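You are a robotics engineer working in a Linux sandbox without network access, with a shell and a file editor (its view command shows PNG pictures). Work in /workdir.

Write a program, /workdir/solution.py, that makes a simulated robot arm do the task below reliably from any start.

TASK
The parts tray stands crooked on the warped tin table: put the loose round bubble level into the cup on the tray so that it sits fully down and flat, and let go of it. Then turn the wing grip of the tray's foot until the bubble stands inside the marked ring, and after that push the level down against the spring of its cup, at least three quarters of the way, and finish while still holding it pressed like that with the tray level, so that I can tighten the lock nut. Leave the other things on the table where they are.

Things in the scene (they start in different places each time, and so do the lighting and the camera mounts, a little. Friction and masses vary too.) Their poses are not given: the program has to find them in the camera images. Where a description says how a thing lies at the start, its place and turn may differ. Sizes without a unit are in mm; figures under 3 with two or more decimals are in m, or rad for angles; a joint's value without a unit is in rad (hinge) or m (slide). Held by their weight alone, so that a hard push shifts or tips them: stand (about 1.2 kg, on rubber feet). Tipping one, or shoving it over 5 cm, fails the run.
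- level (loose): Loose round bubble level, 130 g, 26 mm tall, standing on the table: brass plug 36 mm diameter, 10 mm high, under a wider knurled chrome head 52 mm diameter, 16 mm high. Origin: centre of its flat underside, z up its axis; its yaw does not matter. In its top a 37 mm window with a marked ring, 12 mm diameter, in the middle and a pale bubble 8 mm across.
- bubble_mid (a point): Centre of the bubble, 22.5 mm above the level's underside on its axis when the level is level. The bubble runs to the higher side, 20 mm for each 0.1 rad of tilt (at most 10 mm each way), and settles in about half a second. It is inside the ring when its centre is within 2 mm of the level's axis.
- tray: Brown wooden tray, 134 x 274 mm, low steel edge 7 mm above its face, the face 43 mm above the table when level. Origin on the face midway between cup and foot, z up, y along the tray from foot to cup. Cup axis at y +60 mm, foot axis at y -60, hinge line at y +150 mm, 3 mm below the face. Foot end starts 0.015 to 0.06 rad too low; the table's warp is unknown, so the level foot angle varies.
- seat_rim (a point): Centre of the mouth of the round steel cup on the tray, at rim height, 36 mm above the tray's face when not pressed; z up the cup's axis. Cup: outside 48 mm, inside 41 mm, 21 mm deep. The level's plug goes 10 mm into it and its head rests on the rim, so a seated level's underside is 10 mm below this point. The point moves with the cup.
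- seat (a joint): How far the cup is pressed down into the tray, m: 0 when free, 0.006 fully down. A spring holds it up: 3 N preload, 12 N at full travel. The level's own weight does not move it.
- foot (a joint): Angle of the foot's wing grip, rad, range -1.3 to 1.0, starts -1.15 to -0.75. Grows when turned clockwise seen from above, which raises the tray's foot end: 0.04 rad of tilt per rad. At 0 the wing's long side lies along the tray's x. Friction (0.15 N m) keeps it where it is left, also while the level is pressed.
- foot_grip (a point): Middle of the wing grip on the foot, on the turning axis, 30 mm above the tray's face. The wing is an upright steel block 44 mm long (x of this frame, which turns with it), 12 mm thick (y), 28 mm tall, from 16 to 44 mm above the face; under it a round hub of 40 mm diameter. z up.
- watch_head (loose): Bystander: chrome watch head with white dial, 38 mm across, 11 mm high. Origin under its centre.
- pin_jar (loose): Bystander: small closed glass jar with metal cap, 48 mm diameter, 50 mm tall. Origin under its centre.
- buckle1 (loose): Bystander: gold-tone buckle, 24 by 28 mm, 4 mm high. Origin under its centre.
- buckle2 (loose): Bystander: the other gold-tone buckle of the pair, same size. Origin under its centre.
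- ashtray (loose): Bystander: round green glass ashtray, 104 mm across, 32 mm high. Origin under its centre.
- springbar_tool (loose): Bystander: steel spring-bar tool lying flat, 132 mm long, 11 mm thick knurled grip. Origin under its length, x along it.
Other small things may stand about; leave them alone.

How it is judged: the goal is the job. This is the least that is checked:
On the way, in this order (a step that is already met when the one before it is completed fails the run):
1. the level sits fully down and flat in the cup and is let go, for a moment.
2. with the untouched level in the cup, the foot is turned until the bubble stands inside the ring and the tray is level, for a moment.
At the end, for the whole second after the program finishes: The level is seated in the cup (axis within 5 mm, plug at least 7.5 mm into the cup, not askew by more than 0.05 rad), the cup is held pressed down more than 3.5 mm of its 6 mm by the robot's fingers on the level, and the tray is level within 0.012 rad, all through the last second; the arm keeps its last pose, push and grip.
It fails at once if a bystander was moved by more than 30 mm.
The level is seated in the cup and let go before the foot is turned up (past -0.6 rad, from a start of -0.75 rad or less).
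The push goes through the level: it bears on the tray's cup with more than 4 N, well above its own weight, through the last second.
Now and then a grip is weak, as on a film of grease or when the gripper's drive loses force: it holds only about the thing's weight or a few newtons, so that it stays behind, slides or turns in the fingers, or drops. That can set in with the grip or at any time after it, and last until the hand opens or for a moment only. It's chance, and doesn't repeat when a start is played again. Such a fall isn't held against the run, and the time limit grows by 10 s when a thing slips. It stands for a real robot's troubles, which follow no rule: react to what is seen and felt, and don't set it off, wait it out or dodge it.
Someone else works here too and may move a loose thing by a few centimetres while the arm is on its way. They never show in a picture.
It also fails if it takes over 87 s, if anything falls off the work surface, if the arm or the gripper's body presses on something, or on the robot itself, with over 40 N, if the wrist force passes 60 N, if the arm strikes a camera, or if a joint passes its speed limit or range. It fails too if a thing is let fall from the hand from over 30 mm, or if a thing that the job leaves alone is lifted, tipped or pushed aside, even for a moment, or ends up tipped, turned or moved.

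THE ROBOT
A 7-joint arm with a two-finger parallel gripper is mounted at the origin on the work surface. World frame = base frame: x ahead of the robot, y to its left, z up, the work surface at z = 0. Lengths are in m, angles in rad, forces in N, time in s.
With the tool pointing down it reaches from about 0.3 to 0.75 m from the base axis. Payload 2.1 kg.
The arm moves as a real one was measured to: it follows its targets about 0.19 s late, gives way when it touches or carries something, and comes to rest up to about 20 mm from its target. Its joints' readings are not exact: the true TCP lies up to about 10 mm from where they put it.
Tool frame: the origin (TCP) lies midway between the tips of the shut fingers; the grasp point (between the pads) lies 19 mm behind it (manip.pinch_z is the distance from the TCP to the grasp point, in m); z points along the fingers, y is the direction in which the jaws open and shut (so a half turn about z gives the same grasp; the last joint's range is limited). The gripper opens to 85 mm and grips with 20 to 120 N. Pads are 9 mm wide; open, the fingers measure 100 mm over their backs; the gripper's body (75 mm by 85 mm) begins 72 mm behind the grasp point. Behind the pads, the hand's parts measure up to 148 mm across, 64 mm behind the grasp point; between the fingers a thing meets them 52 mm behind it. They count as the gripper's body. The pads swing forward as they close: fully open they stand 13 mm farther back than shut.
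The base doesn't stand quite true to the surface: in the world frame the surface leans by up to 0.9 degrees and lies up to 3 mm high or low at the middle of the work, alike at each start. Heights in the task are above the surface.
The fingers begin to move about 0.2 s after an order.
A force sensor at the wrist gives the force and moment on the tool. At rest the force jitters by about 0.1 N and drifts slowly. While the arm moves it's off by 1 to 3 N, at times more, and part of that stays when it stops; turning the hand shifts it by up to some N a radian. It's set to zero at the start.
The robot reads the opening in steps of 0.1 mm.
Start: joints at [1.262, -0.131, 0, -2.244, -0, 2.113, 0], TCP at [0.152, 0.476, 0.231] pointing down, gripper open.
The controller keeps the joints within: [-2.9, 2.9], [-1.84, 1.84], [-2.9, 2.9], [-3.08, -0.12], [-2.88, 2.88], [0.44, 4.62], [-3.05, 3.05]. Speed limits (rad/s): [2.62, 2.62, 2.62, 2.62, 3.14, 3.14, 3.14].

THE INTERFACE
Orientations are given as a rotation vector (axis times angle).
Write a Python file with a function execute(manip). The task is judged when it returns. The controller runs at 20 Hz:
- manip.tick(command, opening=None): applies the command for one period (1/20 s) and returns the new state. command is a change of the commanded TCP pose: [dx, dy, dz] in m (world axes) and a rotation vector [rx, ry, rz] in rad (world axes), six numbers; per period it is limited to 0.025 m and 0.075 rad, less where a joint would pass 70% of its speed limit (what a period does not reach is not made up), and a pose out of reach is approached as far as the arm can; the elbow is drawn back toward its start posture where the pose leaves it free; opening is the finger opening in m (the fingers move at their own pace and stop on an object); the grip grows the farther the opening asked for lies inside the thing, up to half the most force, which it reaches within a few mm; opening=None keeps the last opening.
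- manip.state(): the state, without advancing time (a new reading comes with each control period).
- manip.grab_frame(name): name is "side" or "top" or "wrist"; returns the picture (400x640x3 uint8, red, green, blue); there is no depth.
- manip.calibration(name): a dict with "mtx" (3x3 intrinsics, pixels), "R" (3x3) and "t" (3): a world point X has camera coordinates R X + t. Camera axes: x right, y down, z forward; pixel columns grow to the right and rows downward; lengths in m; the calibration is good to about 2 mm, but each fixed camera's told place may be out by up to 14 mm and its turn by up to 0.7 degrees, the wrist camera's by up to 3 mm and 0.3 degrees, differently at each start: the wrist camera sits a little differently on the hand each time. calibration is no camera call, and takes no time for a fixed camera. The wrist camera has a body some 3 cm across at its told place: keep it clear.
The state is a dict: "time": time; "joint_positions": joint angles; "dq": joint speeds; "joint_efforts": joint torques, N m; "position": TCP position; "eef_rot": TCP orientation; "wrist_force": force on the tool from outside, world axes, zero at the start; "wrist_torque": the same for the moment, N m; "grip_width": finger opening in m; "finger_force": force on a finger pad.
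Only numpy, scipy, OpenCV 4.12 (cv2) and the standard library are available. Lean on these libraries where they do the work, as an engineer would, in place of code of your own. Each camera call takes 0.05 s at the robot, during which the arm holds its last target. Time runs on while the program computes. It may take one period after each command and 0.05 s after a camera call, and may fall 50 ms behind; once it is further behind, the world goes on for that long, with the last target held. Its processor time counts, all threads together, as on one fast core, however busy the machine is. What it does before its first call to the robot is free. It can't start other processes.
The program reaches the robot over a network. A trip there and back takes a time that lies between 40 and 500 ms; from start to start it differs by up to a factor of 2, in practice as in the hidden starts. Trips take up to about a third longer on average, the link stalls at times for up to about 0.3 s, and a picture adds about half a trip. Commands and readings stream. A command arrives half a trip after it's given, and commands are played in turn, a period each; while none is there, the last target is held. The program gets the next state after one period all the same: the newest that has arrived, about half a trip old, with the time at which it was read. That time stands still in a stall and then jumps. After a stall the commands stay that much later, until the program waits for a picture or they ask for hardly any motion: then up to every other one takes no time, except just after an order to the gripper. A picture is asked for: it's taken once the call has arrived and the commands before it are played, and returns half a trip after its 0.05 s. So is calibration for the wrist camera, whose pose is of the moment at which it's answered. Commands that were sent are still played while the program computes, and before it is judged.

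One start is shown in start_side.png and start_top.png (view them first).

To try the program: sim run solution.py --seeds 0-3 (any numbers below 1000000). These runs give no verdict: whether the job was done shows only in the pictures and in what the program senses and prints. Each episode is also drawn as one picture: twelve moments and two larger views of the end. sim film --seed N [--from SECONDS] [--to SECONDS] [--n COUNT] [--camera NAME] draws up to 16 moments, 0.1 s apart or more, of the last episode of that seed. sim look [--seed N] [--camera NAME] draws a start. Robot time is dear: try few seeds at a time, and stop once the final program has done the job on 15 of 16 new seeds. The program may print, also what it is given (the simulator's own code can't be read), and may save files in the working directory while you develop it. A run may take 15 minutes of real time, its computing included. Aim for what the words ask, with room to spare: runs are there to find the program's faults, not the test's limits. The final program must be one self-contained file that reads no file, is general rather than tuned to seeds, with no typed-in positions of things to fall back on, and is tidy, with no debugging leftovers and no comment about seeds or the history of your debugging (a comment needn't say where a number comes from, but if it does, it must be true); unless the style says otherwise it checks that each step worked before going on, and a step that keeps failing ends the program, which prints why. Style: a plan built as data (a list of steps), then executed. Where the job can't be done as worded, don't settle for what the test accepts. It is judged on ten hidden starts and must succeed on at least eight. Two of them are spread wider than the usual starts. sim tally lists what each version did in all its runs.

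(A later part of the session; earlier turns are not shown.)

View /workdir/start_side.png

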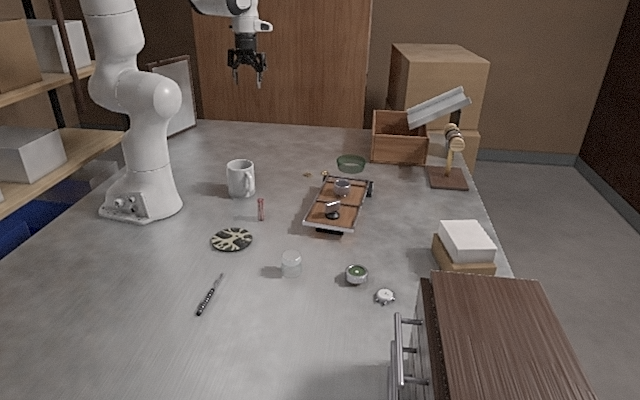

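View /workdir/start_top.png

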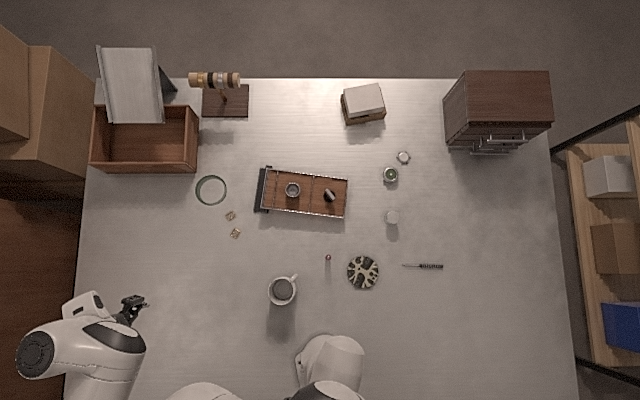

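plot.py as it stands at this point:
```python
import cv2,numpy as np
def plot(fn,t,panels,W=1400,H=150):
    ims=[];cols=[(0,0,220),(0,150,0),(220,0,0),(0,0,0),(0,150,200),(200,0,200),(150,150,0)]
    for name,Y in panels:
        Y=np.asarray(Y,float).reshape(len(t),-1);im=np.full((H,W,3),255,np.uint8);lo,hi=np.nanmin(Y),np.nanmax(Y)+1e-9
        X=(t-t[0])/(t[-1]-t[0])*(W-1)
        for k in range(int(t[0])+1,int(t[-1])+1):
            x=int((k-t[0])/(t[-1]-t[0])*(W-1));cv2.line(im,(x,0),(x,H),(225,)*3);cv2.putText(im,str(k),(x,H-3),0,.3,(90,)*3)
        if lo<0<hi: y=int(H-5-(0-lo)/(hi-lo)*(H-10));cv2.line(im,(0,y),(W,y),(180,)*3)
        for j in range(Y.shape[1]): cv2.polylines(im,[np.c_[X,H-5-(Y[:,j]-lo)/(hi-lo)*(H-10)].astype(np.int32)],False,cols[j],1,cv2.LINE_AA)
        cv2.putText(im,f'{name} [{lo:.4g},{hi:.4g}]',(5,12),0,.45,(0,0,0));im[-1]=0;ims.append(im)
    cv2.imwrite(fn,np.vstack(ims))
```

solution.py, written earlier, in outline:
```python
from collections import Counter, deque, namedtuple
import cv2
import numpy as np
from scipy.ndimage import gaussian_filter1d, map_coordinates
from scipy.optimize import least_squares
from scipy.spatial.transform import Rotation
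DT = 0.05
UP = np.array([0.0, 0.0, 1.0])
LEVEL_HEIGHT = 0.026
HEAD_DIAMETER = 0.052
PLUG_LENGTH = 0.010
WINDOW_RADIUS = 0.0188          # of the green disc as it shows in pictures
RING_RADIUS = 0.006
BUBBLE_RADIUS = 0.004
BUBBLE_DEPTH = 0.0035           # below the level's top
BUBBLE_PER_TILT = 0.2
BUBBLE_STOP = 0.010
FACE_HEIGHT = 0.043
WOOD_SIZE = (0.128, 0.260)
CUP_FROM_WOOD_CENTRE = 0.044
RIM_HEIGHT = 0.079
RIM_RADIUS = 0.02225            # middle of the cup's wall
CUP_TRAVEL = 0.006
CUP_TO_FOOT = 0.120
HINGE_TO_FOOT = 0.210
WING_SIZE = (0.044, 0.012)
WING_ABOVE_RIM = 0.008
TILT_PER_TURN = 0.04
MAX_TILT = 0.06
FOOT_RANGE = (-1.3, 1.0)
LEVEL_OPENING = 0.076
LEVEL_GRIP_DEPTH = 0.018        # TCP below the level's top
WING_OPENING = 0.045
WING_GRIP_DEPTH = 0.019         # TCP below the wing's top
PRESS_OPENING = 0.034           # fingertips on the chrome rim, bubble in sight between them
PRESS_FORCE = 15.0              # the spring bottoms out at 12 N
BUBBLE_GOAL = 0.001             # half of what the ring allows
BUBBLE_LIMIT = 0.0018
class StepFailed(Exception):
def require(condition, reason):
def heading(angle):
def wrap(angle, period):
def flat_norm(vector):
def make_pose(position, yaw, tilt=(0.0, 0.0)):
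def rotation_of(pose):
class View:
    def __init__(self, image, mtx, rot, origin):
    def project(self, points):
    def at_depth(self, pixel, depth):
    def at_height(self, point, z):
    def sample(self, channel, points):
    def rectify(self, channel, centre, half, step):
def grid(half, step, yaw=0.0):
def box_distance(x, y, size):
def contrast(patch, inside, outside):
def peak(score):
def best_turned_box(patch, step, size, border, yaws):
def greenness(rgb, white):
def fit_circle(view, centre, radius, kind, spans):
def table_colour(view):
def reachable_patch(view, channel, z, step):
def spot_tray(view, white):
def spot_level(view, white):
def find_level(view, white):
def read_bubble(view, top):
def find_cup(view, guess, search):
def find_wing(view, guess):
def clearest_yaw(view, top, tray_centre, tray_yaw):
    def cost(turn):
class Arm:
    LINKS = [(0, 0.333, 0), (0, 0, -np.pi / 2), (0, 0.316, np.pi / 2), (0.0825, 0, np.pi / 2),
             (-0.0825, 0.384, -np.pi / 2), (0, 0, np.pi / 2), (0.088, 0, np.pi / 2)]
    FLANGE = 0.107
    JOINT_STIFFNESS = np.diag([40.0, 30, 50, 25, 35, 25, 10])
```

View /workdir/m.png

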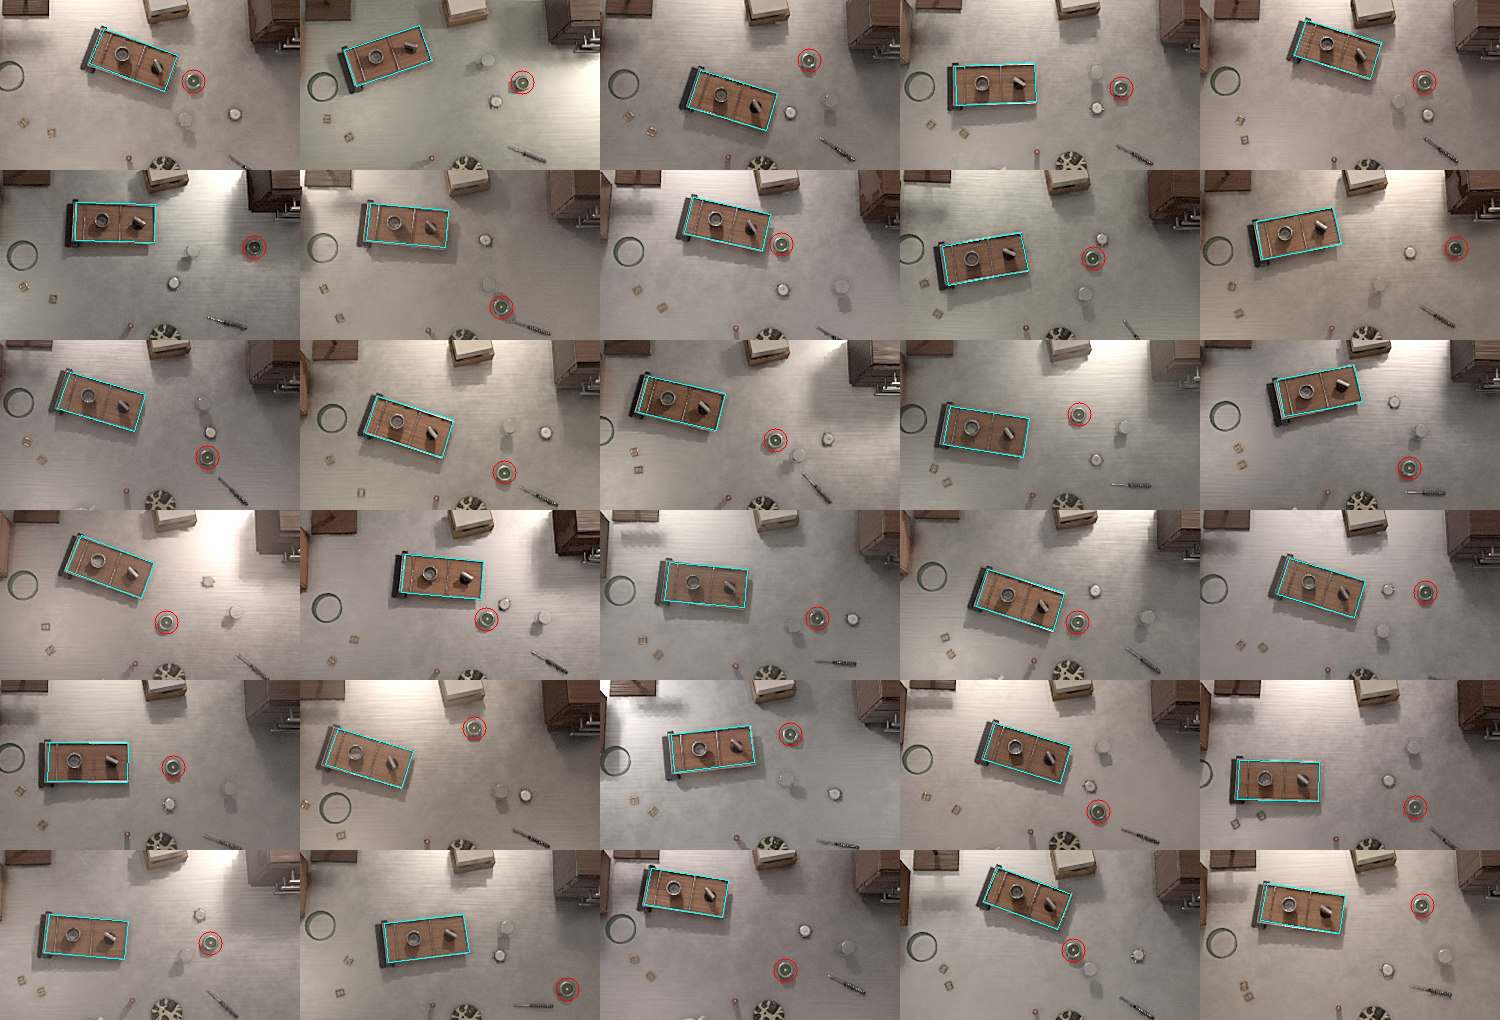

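```bash
cd /workdir; cat > show.py <<'E'
import pickle,sys,cv2,numpy as np
from plot import plot
log,shots=pickle.load(open(sys.argv[1],'rb'))
t=np.array([x[3]['time'] for x in log]);m=np.ones(len(t),bool)
if len(sys.argv)>2: m=(t>float(sys.argv[2]))&(t<float(sys.argv[3]))
W=np.array([x[0] for x in log]);P=np.array([x[2] for x in log]);Wd=np.vstack([W[:1]]*5+[W[:-5]]);E=P-Wd
g=lambda k:np.array([x[3][k] for x in log])[m]
plot('p.png',t[m],[('exyz',np.clip(E[m,:3]*1000,-6,6)),('erot',np.clip(E[m,3:],-.04,.04)),('z',np.clip(np.c_[P[m,2],W[m,2]],0,.13)),('F',g('wrist_force')),('M',g('wrist_torque')),('w',g('grip_width')),('ff',g('finger_force'))],H=170)
ims=[]
for n,i,a in shots:
    im=np.ascontiguousarray(a[0][...,::-1]);cv2.putText(im,n,(5,20),0,.7,(0,255,255),2);ims.append(cv2.resize(im,(480,300),interpolation=cv2.INTER_AREA))
while len(ims)%4: ims.append(ims[0]*0)
cv2.imwrite('m.png',np.vstack([np.hstack(ims[i:i+4]) for i in range(0,len(ims),4)]))
E
cat solution.py wrap.txt > dev.py; sim run dev.py --seeds 0; python3 show.py $(ls -t d/r*.pkl|head -1)
```

View /workdir/m.png

View /workdir/p.png

```text
seed 0: stopped at 97.01 s: out of time (97.01 s, 0.33 s of it while the program computed)
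  peaks (forces smoothed over 0.04 s; joint_speed as a share of its limit): {'wrist_N': 7.91, 'joint_speed': 0.48}
  printed:
        0.0 survey             cup [656.4  10.8  79. ] lev [ 569. -228.   26.] tcp [151.8 476.  229.2] foot None tilt None F [0. 0. 0.] W 6
        5.0 measure the tray   cup [647.6   1.3  78.9] lev [ 569. -228.   26.] tcp [654.5 -52.8 167.6] foot -762.3545108669845 tilt None F [ 4.5 -7.6 -0.1] W 6
        7.5 locate the level   cup [647.6   1.3  78.9] lev [ 567.6 -232.1   36.1] tcp [ 600.7 -240.7  159. ] foot -762.3545108669845 tilt None F [ 4.7 -7.3 -0.1] W 6
       13.6 grasp the level    cup [647.6   1.3  78.9] lev [ 566.8 -230.    36.3] tcp [ 566.5 -231.6   19.5] foot -762.3545108669845 tilt None F [-0.6  1.2 -1. ] W 6
       14.8 lift the level     cup [647.6   1.3  78.9] lev [ 567.3 -230.5   53.5] tcp [ 566.8 -231.3   36. ] foot -762.3545108669845 tilt None F [-0.5  0.8 -1.3] W 6
      SPIRAL 1.63601463727385
      -> [ 0.4 -0.3  2.8]
       27.6 seat the level     cup [647.9   5.3  79.7] lev [647.9   5.3  95.7] tcp [648.3   5.2  86.2] foot -762.3545108669845 tilt None F [ 0.2 -0.   1.4] W 6
       29.9 check the seating  cup [647.9   5.3  79.7] lev [646.5   3.4 101. ] tcp [646.8 -61.  143.2] foot -762.3545108669845 tilt 38.35626365950361 F [ 0.3 -0.3  1.3] W 6
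    29.9 s, check the seating: the wing is not where the cup puts it
       32.0 locate the level   cup [647.9   5.3  79.7] lev [647.7   1.4 102.5] tcp [682.1   1.2 161.6] foot -762.3545108669845 tilt 38.35626365950361 F [0.3 2.1 1.3] W 6
       37.0 grasp the level    cup [647.9   5.3  79.7] lev [646.9   4.3 103.3] tcp [647.5   3.2  85.3] foot -762.3545108669845 tilt 38.35626365950361 F [-4.3  0.6  4.2] W 6
    37.0 s, grasp the level: the fingers did not close on the level's head
       40.2 locate the level   cup [647.9   5.3  79.7] lev [647.6   3.6 102. ] tcp [682.1   5.  160.2] foot -762.3545108669845 tilt 38.35626365950361 F [ 2.5 -4.3 -0.1] W 6
       45.0 grasp the level    cup [647.9   5.3  79.7] lev [646.9   4.3 103.2] tcp [647.5   3.3  85.5] foot -762.3545108669845 tilt 38.35626365950361 F [-4.5  0.5  4.2] W 6
    45.0 s, grasp the level: the fingers did not close on the level's head
       48.1 locate the level   cup [647.9   5.3  79.7] lev [647.7   3.5 102. ] tcp [682.4   4.6 160.2] foot -762.3545108669845 tilt 38.35626365950361 F [ 2.3 -4.5  0.6] W 6
       53.1 grasp the level    cup [647.9   5.3  79.7] lev [647.    3.7 104. ] tcp [647.8   4.   85.6] foot -762.3545108669845 tilt 38.35626365950361 F [-4.3  0.2  2.7] W 6
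       54.5 lift the level     cup [647.9   5.3  79.7] lev [648.3   3.5 117.3] tcp [648.    2.9 102.1] foot -762.3545108669845 tilt 38.35626365950361 F [-1.1  0.3 -1.1] W 6
      SPIRAL -9.131676761011315
      -> [ 1.4 -2.1  2. ]
       65.8 seat the level     cup [647.9   5.2  79.8] lev [647.9   5.2  95.8] tcp [647.    6.8  87.2] foot -762.3545108669845 tilt 38.35626365950361 F [-0.2 -0.4 -0.1] W 6
       67.8 check the seating  cup [647.9   5.2  79.8] lev [647.3   4.3 101.7] tcp [646.8 -60.4 142.5] foot -762.3545108669845 tilt 38.35626365950361 F [ 0.2 -0.4  0.5] W 6
    67.8 s, check the seating: the wing is not where the cup puts it
       69.9 locate the level   cup [647.9   5.2  79.8] lev [647.8   4.1 102.4] tcp [682.5   3.6 160.6] foot -762.3545108669845 tilt 38.35626365950361 F [ 0.3  1.7 -0.2] W 6
       75.0 grasp the level    cup [647.9   5.2  79.8] lev [647.2   5.  102.8] tcp [647.5   3.4  85.1] foot -762.3545108669845 tilt 38.35626365950361 F [-4.4  0.7  3.9] W 6
    75.0 s, grasp the level: the fingers did not close on the level's head
       78.7 locate the level   cup [647.9   5.2  79.8] lev [647.6   4.  102.3] tcp [682.9   5.9 160.4] foot -762.3545108669845 tilt 38.35626365950361 F [ 3.  -4.2 -0. ] W 6
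       83.6 grasp the level    cup [647.9   5.2  79.8] lev [647.    4.3 103.4] tcp [647.3   3.3  85.9] foot -762.3545108669845 tilt 38.35626365950361 F [-4.9  1.5  3.4] W 6
    83.6 s, grasp the level: the fingers did not close on the level's head
       86.8 locate the level   cup [647.9   5.2  79.8] lev [647.7   3.6 102.1] tcp [682.2   5.  160.3] foot -762.3545108669845 tilt 38.35626365950361 F [ 1.5 -3.6 -0.2] W 6
       91.5 grasp the level    cup [647.9   5.2  79.8] lev [646.9   3.7 104.2] tcp [647.7   3.9  85. ] foot -762.3545108669845 tilt 38.35626365950361 F [-4.2  0.9  3.5] W 6
       93.1 lift the level     cup [647.9   5.2  79.8] lev [648.5   3.8 116.5] tcp [647.9   2.5 101.8] foot -762.3545108669845 tilt 38.35626365950361 F [-1.   0.8 -1.1] W 6
       96.9 seat the level     cup [647.9   5.5  79.8] lev [687.7  -9.3 132.7] tcp [649.4   7.5 101.1] foot -762.3545108669845 tilt 38.35626365950361 F [ 2.7 -6.4 -1. ] W 6
       d/r5737e137.pkl
seed 0 drawn, picture: /workdir/pics/film_3_0.png
1 run
```

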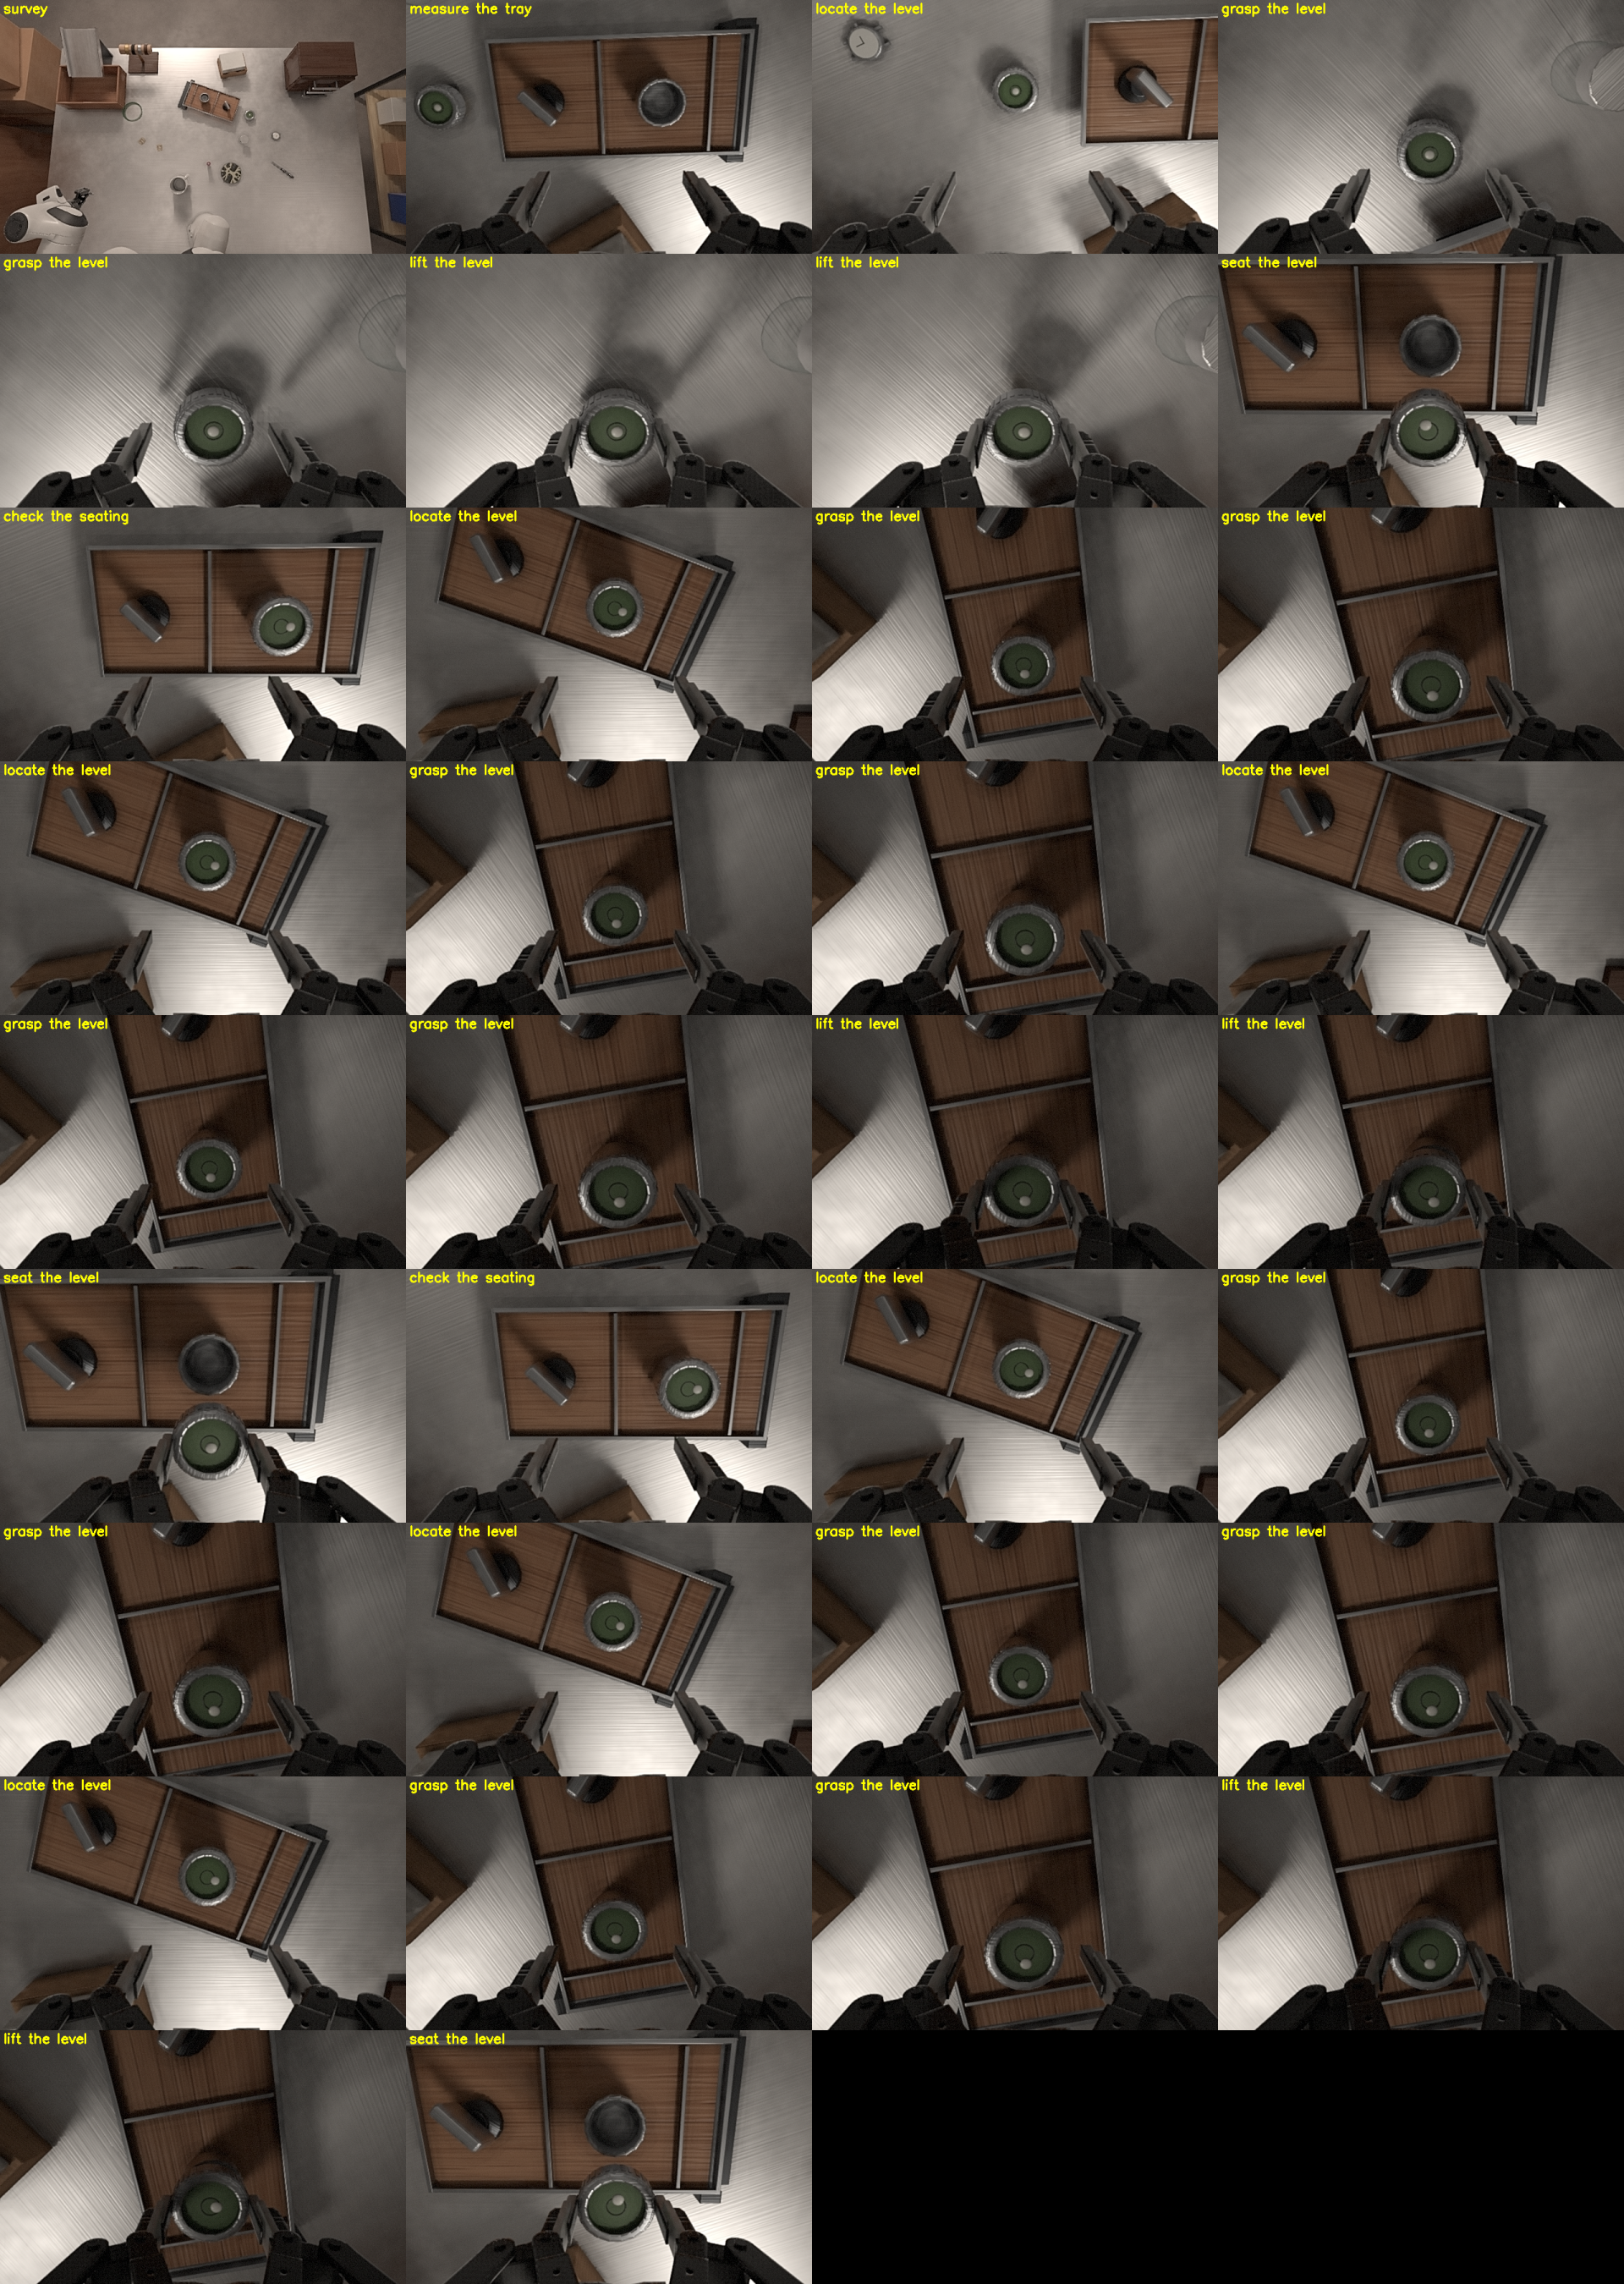

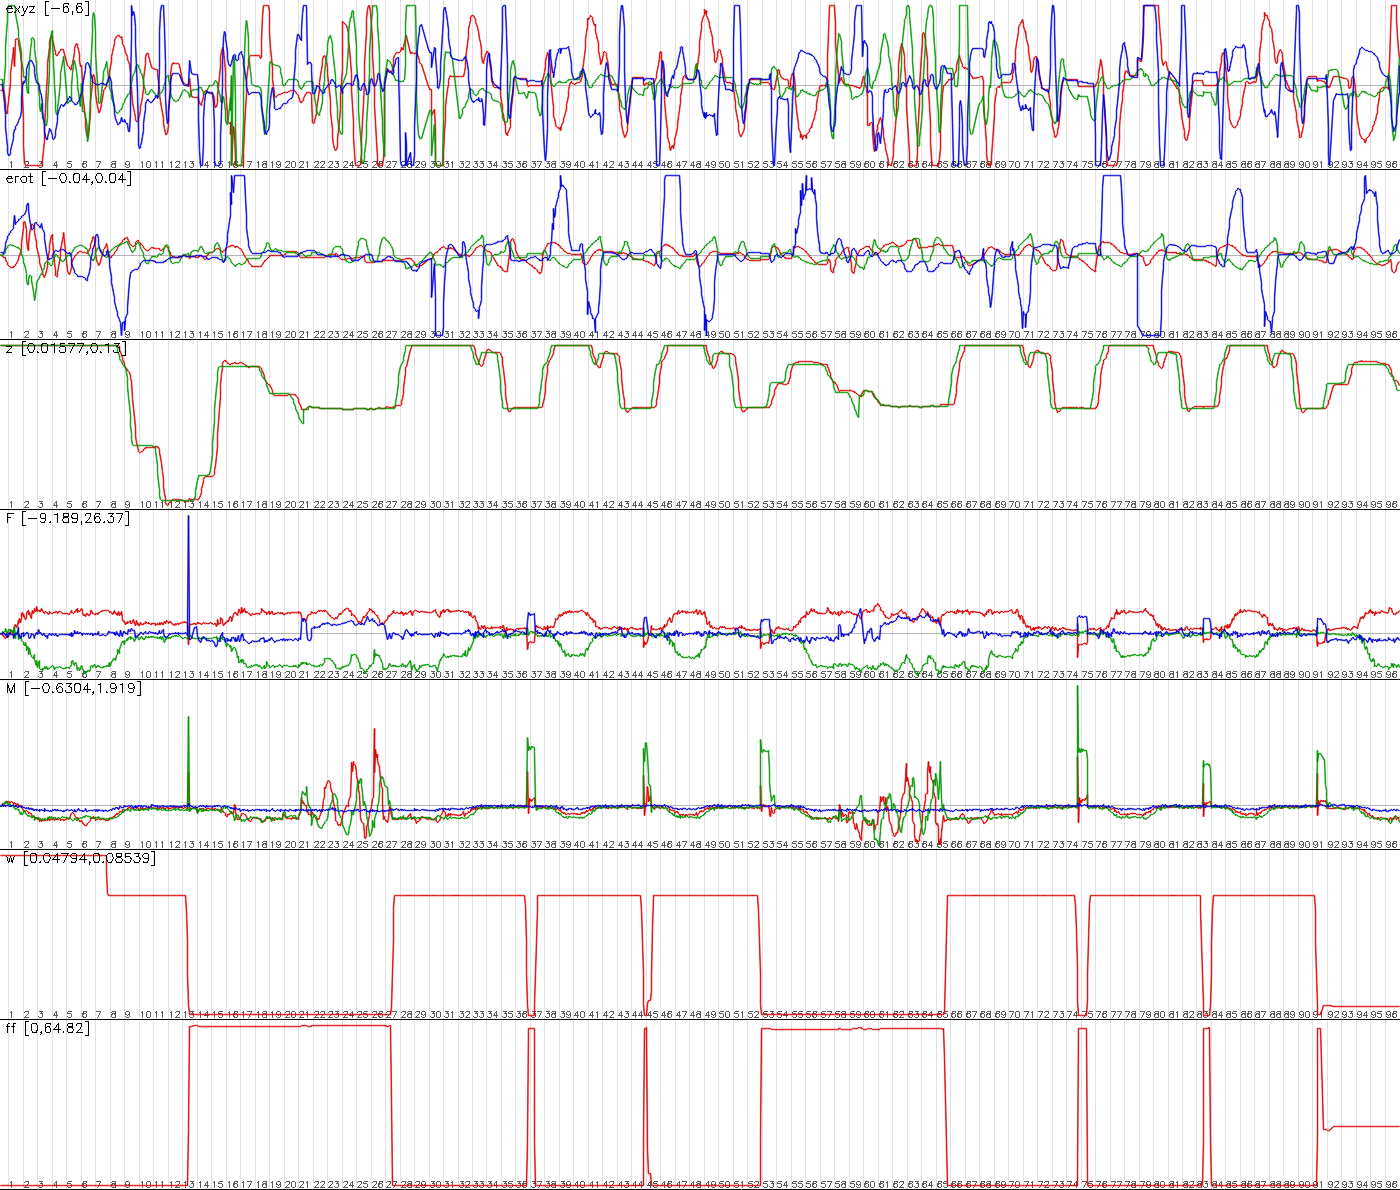

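```bash
cd /workdir; python3 show.py d/r5737e137.pkl 7 30; cat > a6.py <<'E'
from solution import *
import pickle
from plot import plot
np.set_printoptions(precision=2,suppress=True,linewidth=170)
log,shots=pickle.load(open('d/r5737e137.pkl','rb'));ims=[]
for j,(n,i,a) in enumerate(shots):
    v=View(*a)
    if j==0: w=table_colour(v);continue
    top=find_level(v,w);print(j,n,None if top is None else (top*1000,read_bubble(v,top)*1000))
    if n in('measure the tray','seat the level'):
        c,s=find_cup(v,np.array([.648,.004,.08]),.02);print('  cup',c*1000,s)
        c=v.at_height(c,.086);p,_=v.rectify(v.rgb,c,.03,.00015);p=np.clip(p*1.5,0,255).astype(np.uint8)[...,::-1].copy()
        for r in(20.5,24):cv2.ellipse(p,(200,200),(int(r/.15),)*2,0,0,20,(0,0,255));cv2.ellipse(p,(200,200),(int(r/.15),)*2,0,180,200,(0,0,255))
        ims.append(p)
cv2.imwrite('m.png',np.hstack(ims))
E
python3 a6.py
```

View /workdir/m.png

View /workdir/p.png

```text
1 measure the tray (array([ 566.58, -234.08,   41.56]), array([ 0.8, -0.4,  0. ]))
  cup [647.59   1.35  78.91] 0.8888888888888888
2 locate the level (array([ 567.56, -232.15,   36.13]), array([1. , 0.2, 0. ]))
3 grasp the level (array([ 567.38, -231.21,   36.63]), array([1. , 0.6, 0. ]))
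4 grasp the level (array([ 566.82, -230.02,   36.25]), array([1. , 0.6, 0. ]))
5 lift the level (array([ 566.96, -230.74,   36.9 ]), array([0.6, 1. , 0. ]))
6 lift the level (array([ 567.32, -230.54,   53.5 ]), array([0.2, 1.6, 0. ]))
7 seat the level (array([689.81, -12.82, 132.57]), array([-4.4,  0. ,  0. ]))
  cup [647.91   5.25  79.71] 0.7916666666666666
8 check the seating (array([646.46,   3.43, 100.99]), array([3.2, 7. , 0. ]))
9 locate the level (array([647.66,   1.39, 102.54]), array([3., 7., 0.]))
10 grasp the level (array([647.5 ,   3.76, 102.93]), array([3., 7., 0.]))
11 grasp the level (array([646.95,   4.33, 103.34]), array([3. , 7.2, 0. ]))
12 locate the level (array([647.59,   3.63, 101.97]), array([3., 7., 0.]))
13 grasp the level (array([647.41,   3.57, 103.  ]), array([3., 7., 0.]))
14 grasp the level (array([646.93,   4.3 , 103.25]), array([3. , 7.2, 0. ]))
15 locate the level (array([647.7 ,   3.48, 101.97]), array([3., 7., 0.]))
16 grasp the level (array([647.57,   3.58, 103.21]), array([3. , 7.2, 0. ]))
17 grasp the level (array([647.  ,   3.69, 104.  ]), array([3., 7., 0.]))
18 lift the level (array([647.96,   4.71, 100.87]), array([2.4, 7.4, 0. ]))
19 lift the level (array([648.31,   3.54, 117.29]), array([1.2, 9. , 0. ]))
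20 seat the level (array([686.85,  -8.95, 133.7 ]), array([ 3. , -0.2,  0. ]))
  cup [647.93   5.23  79.81] 0.7777777777777778
21 check the seating (array([647.35,   4.28, 101.67]), array([3.2, 7. , 0. ]))
22 locate the level (array([647.8 ,   4.1 , 102.41]), array([3.2, 7. , 0. ]))
23 grasp the level (array([647.61,   4.23, 102.82]), array([3. , 7.2, 0. ]))
24 grasp the level (array([647.19,   5.04, 102.84]), array([3. , 7.2, 0. ]))
25 locate the level (array([647.59,   3.96, 102.3 ]), array([3., 7., 0.]))
26 grasp the level (array([647.3 ,   3.85, 102.9 ]), array([3. , 7.2, 0. ]))
27 grasp the level (array([647.02,   4.27, 103.38]), array([3. , 7.2, 0. ]))
28 locate the level (array([647.65,   3.62, 102.11]), array([3.2, 7. , 0. ]))
29 grasp the level (array([647.41,   4.06, 102.49]), array([3. , 7.2, 0. ]))
30 grasp the level (array([646.87,   3.65, 104.17]), array([3. , 7.2, 0. ]))
31 lift the level (array([647.94,   4.82, 101.49]), array([3.2, 7.2, 0. ]))
32 lift the level (array([648.49,   3.78, 116.55]), array([-2.8,  2.4,  0. ]))
33 seat the level (array([687.67,  -9.32, 132.68]), array([-3.6,  2.8,  0. ]))
  cup [647.87   5.44  79.89] 0.7638888888888888
```

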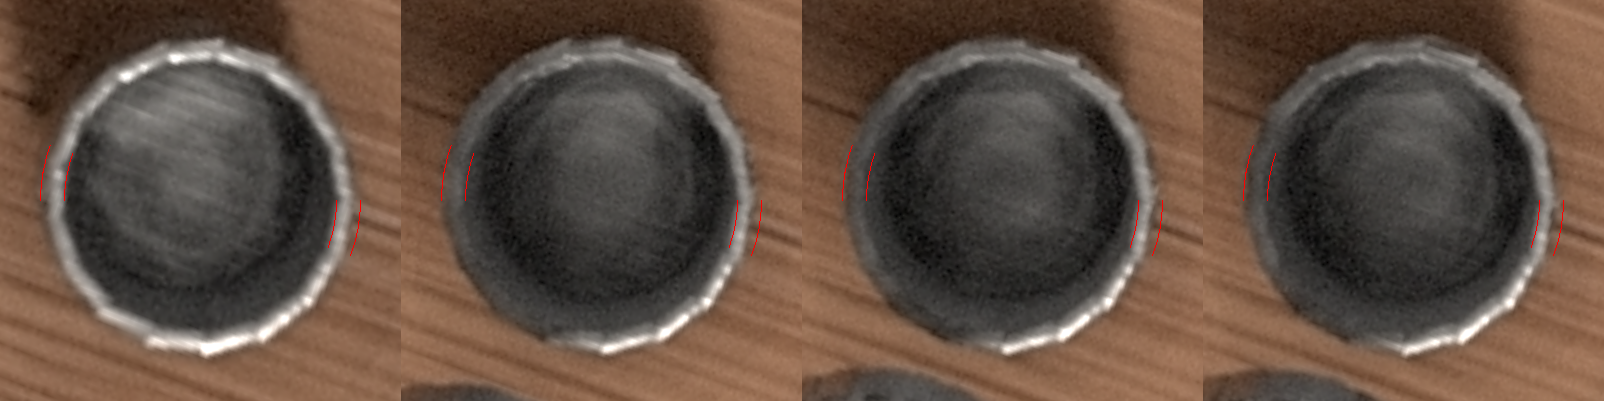

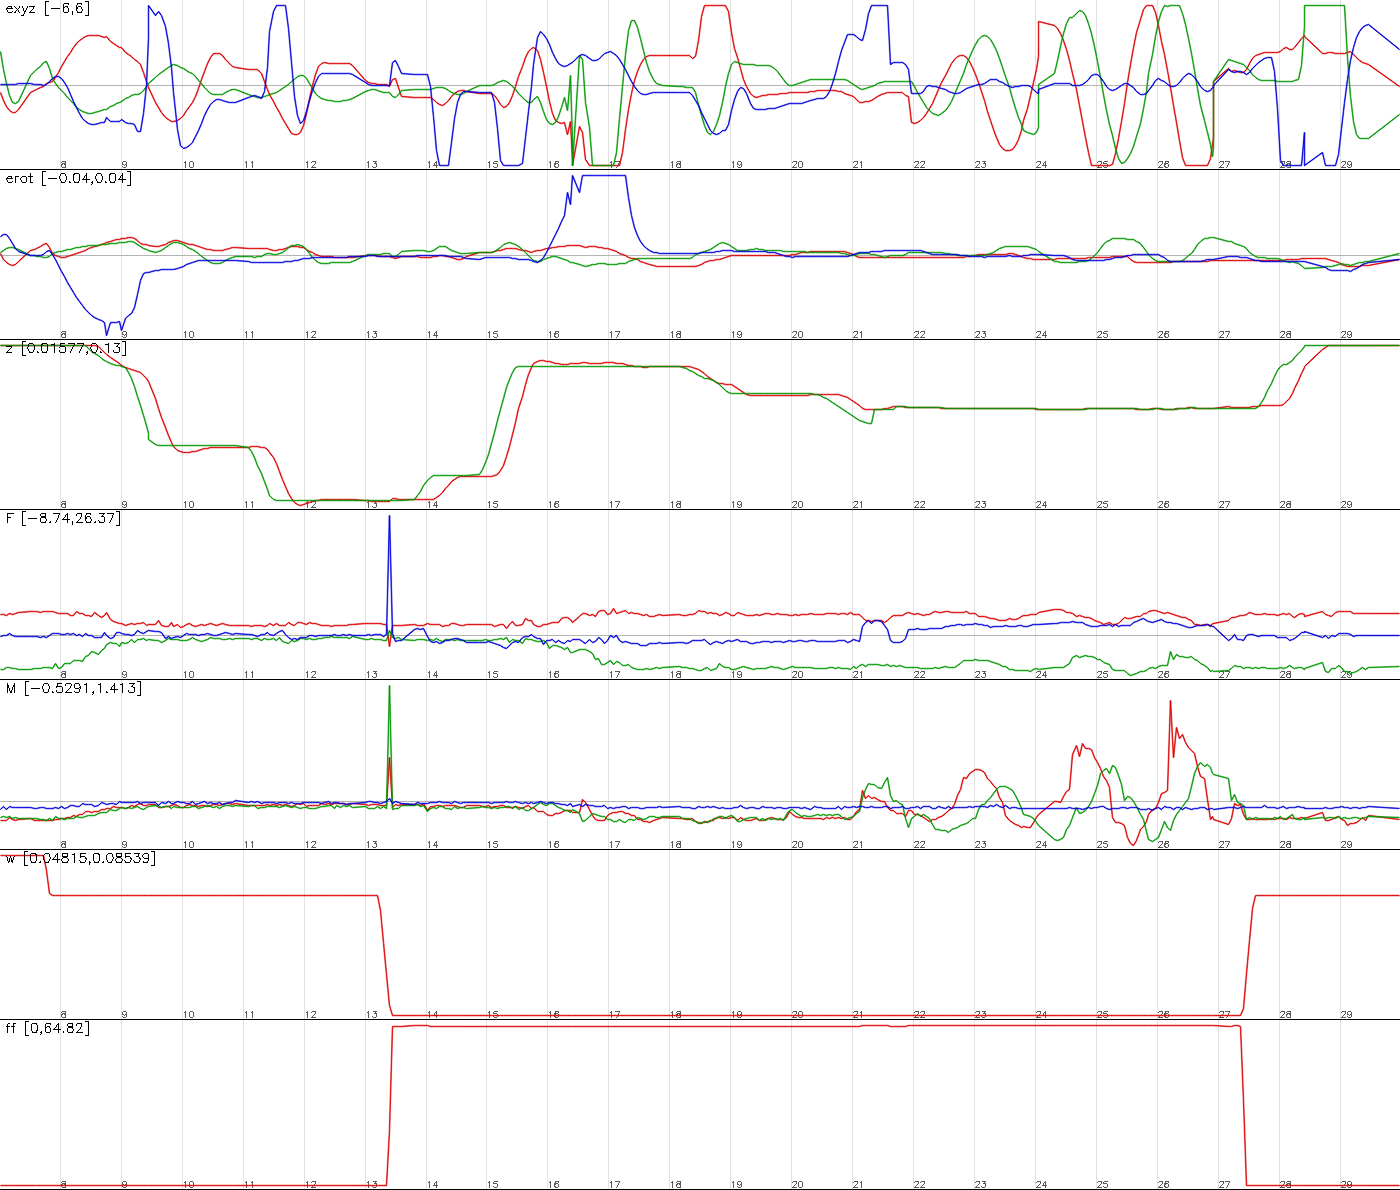

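```bash
cd /workdir; cat > a7.py <<'E'
from solution import *
import pickle
from scipy.optimize import brentq
np.set_printoptions(precision=2,suppress=True,linewidth=170)
log,shots=pickle.load(open('d/r5737e137.pkl','rb'));ims=[];ims2=[]
w=table_colour(View(*shots[0][2]))
for j in (1,7,8,20,21):
    v=View(*shots[j][2])
    c=find_cup(v,np.array([.648,.004,.08]),.02)[0] if j not in(8,21) else find_level(v,w)-.016*UP
    g,y=find_wing(v,c-.12*heading(np.pi/2-.38)+.0034*UP)
    z=brentq(lambda z:flat_norm(v.at_height(c,z)-v.at_height(g,z+.0034))-.12,0,.2);print(j,c*1000,g*1000,y,flat_norm(c-g),z)
    p,_=v.rectify(v.rgb,g,.045,.0003);p=np.clip(p*1.5,0,255).astype(np.uint8)[...,::-1].copy()
    P=np.array([150+(a*22*heading(y)+b*6*heading(y+np.pi/2))[1::-1]/.3 for a,b in((1,1),(1,-1),(-1,-1),(-1,1))]);cv2.polylines(p,[P.astype(np.int32)],True,(0,0,255));ims.append(p)
for j in (2,4,8,11,20):
    v=View(*shots[j][2]);t=find_level(v,w);b=read_bubble(v,t)
    p,_=v.rectify(v.rgb,t-.0035*UP,.015,.0001);ims2.append(np.clip(p*1.5,0,255).astype(np.uint8)[...,::-1].copy())
    cv2.circle(ims2[-1],(int(150+b[1]*1e4),int(150+b[0]*1e4)),40,(0,0,255))
cv2.imwrite('m.png',np.vstack([np.hstack(ims),np.hstack(ims2)]))
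E
python3 a7.py
```

View /workdir/m.png

```text
1 [647.59   1.35  78.91] [ 606.58 -113.59   82.31] 0.41500000000000004 0.12203690056526906 0.08321219777341231
7 [647.91   5.25  79.71] [ 606.4  -111.19   83.11] 0.465 0.12361769624416429 0.08563210687286436
8 [646.46   3.43  84.99] [ 648.45 -144.01   88.39] 1.225 0.14745317905264763 0.1271894193980874
20 [647.93   5.23  79.81] [ 606.42 -111.21   83.21] 0.465 0.1236176962441643 0.08577953678236433
21 [647.35   4.28  85.67] [ 648.84 -144.66   89.07] 1.225 0.1489472045319054 0.12943467196321232
```

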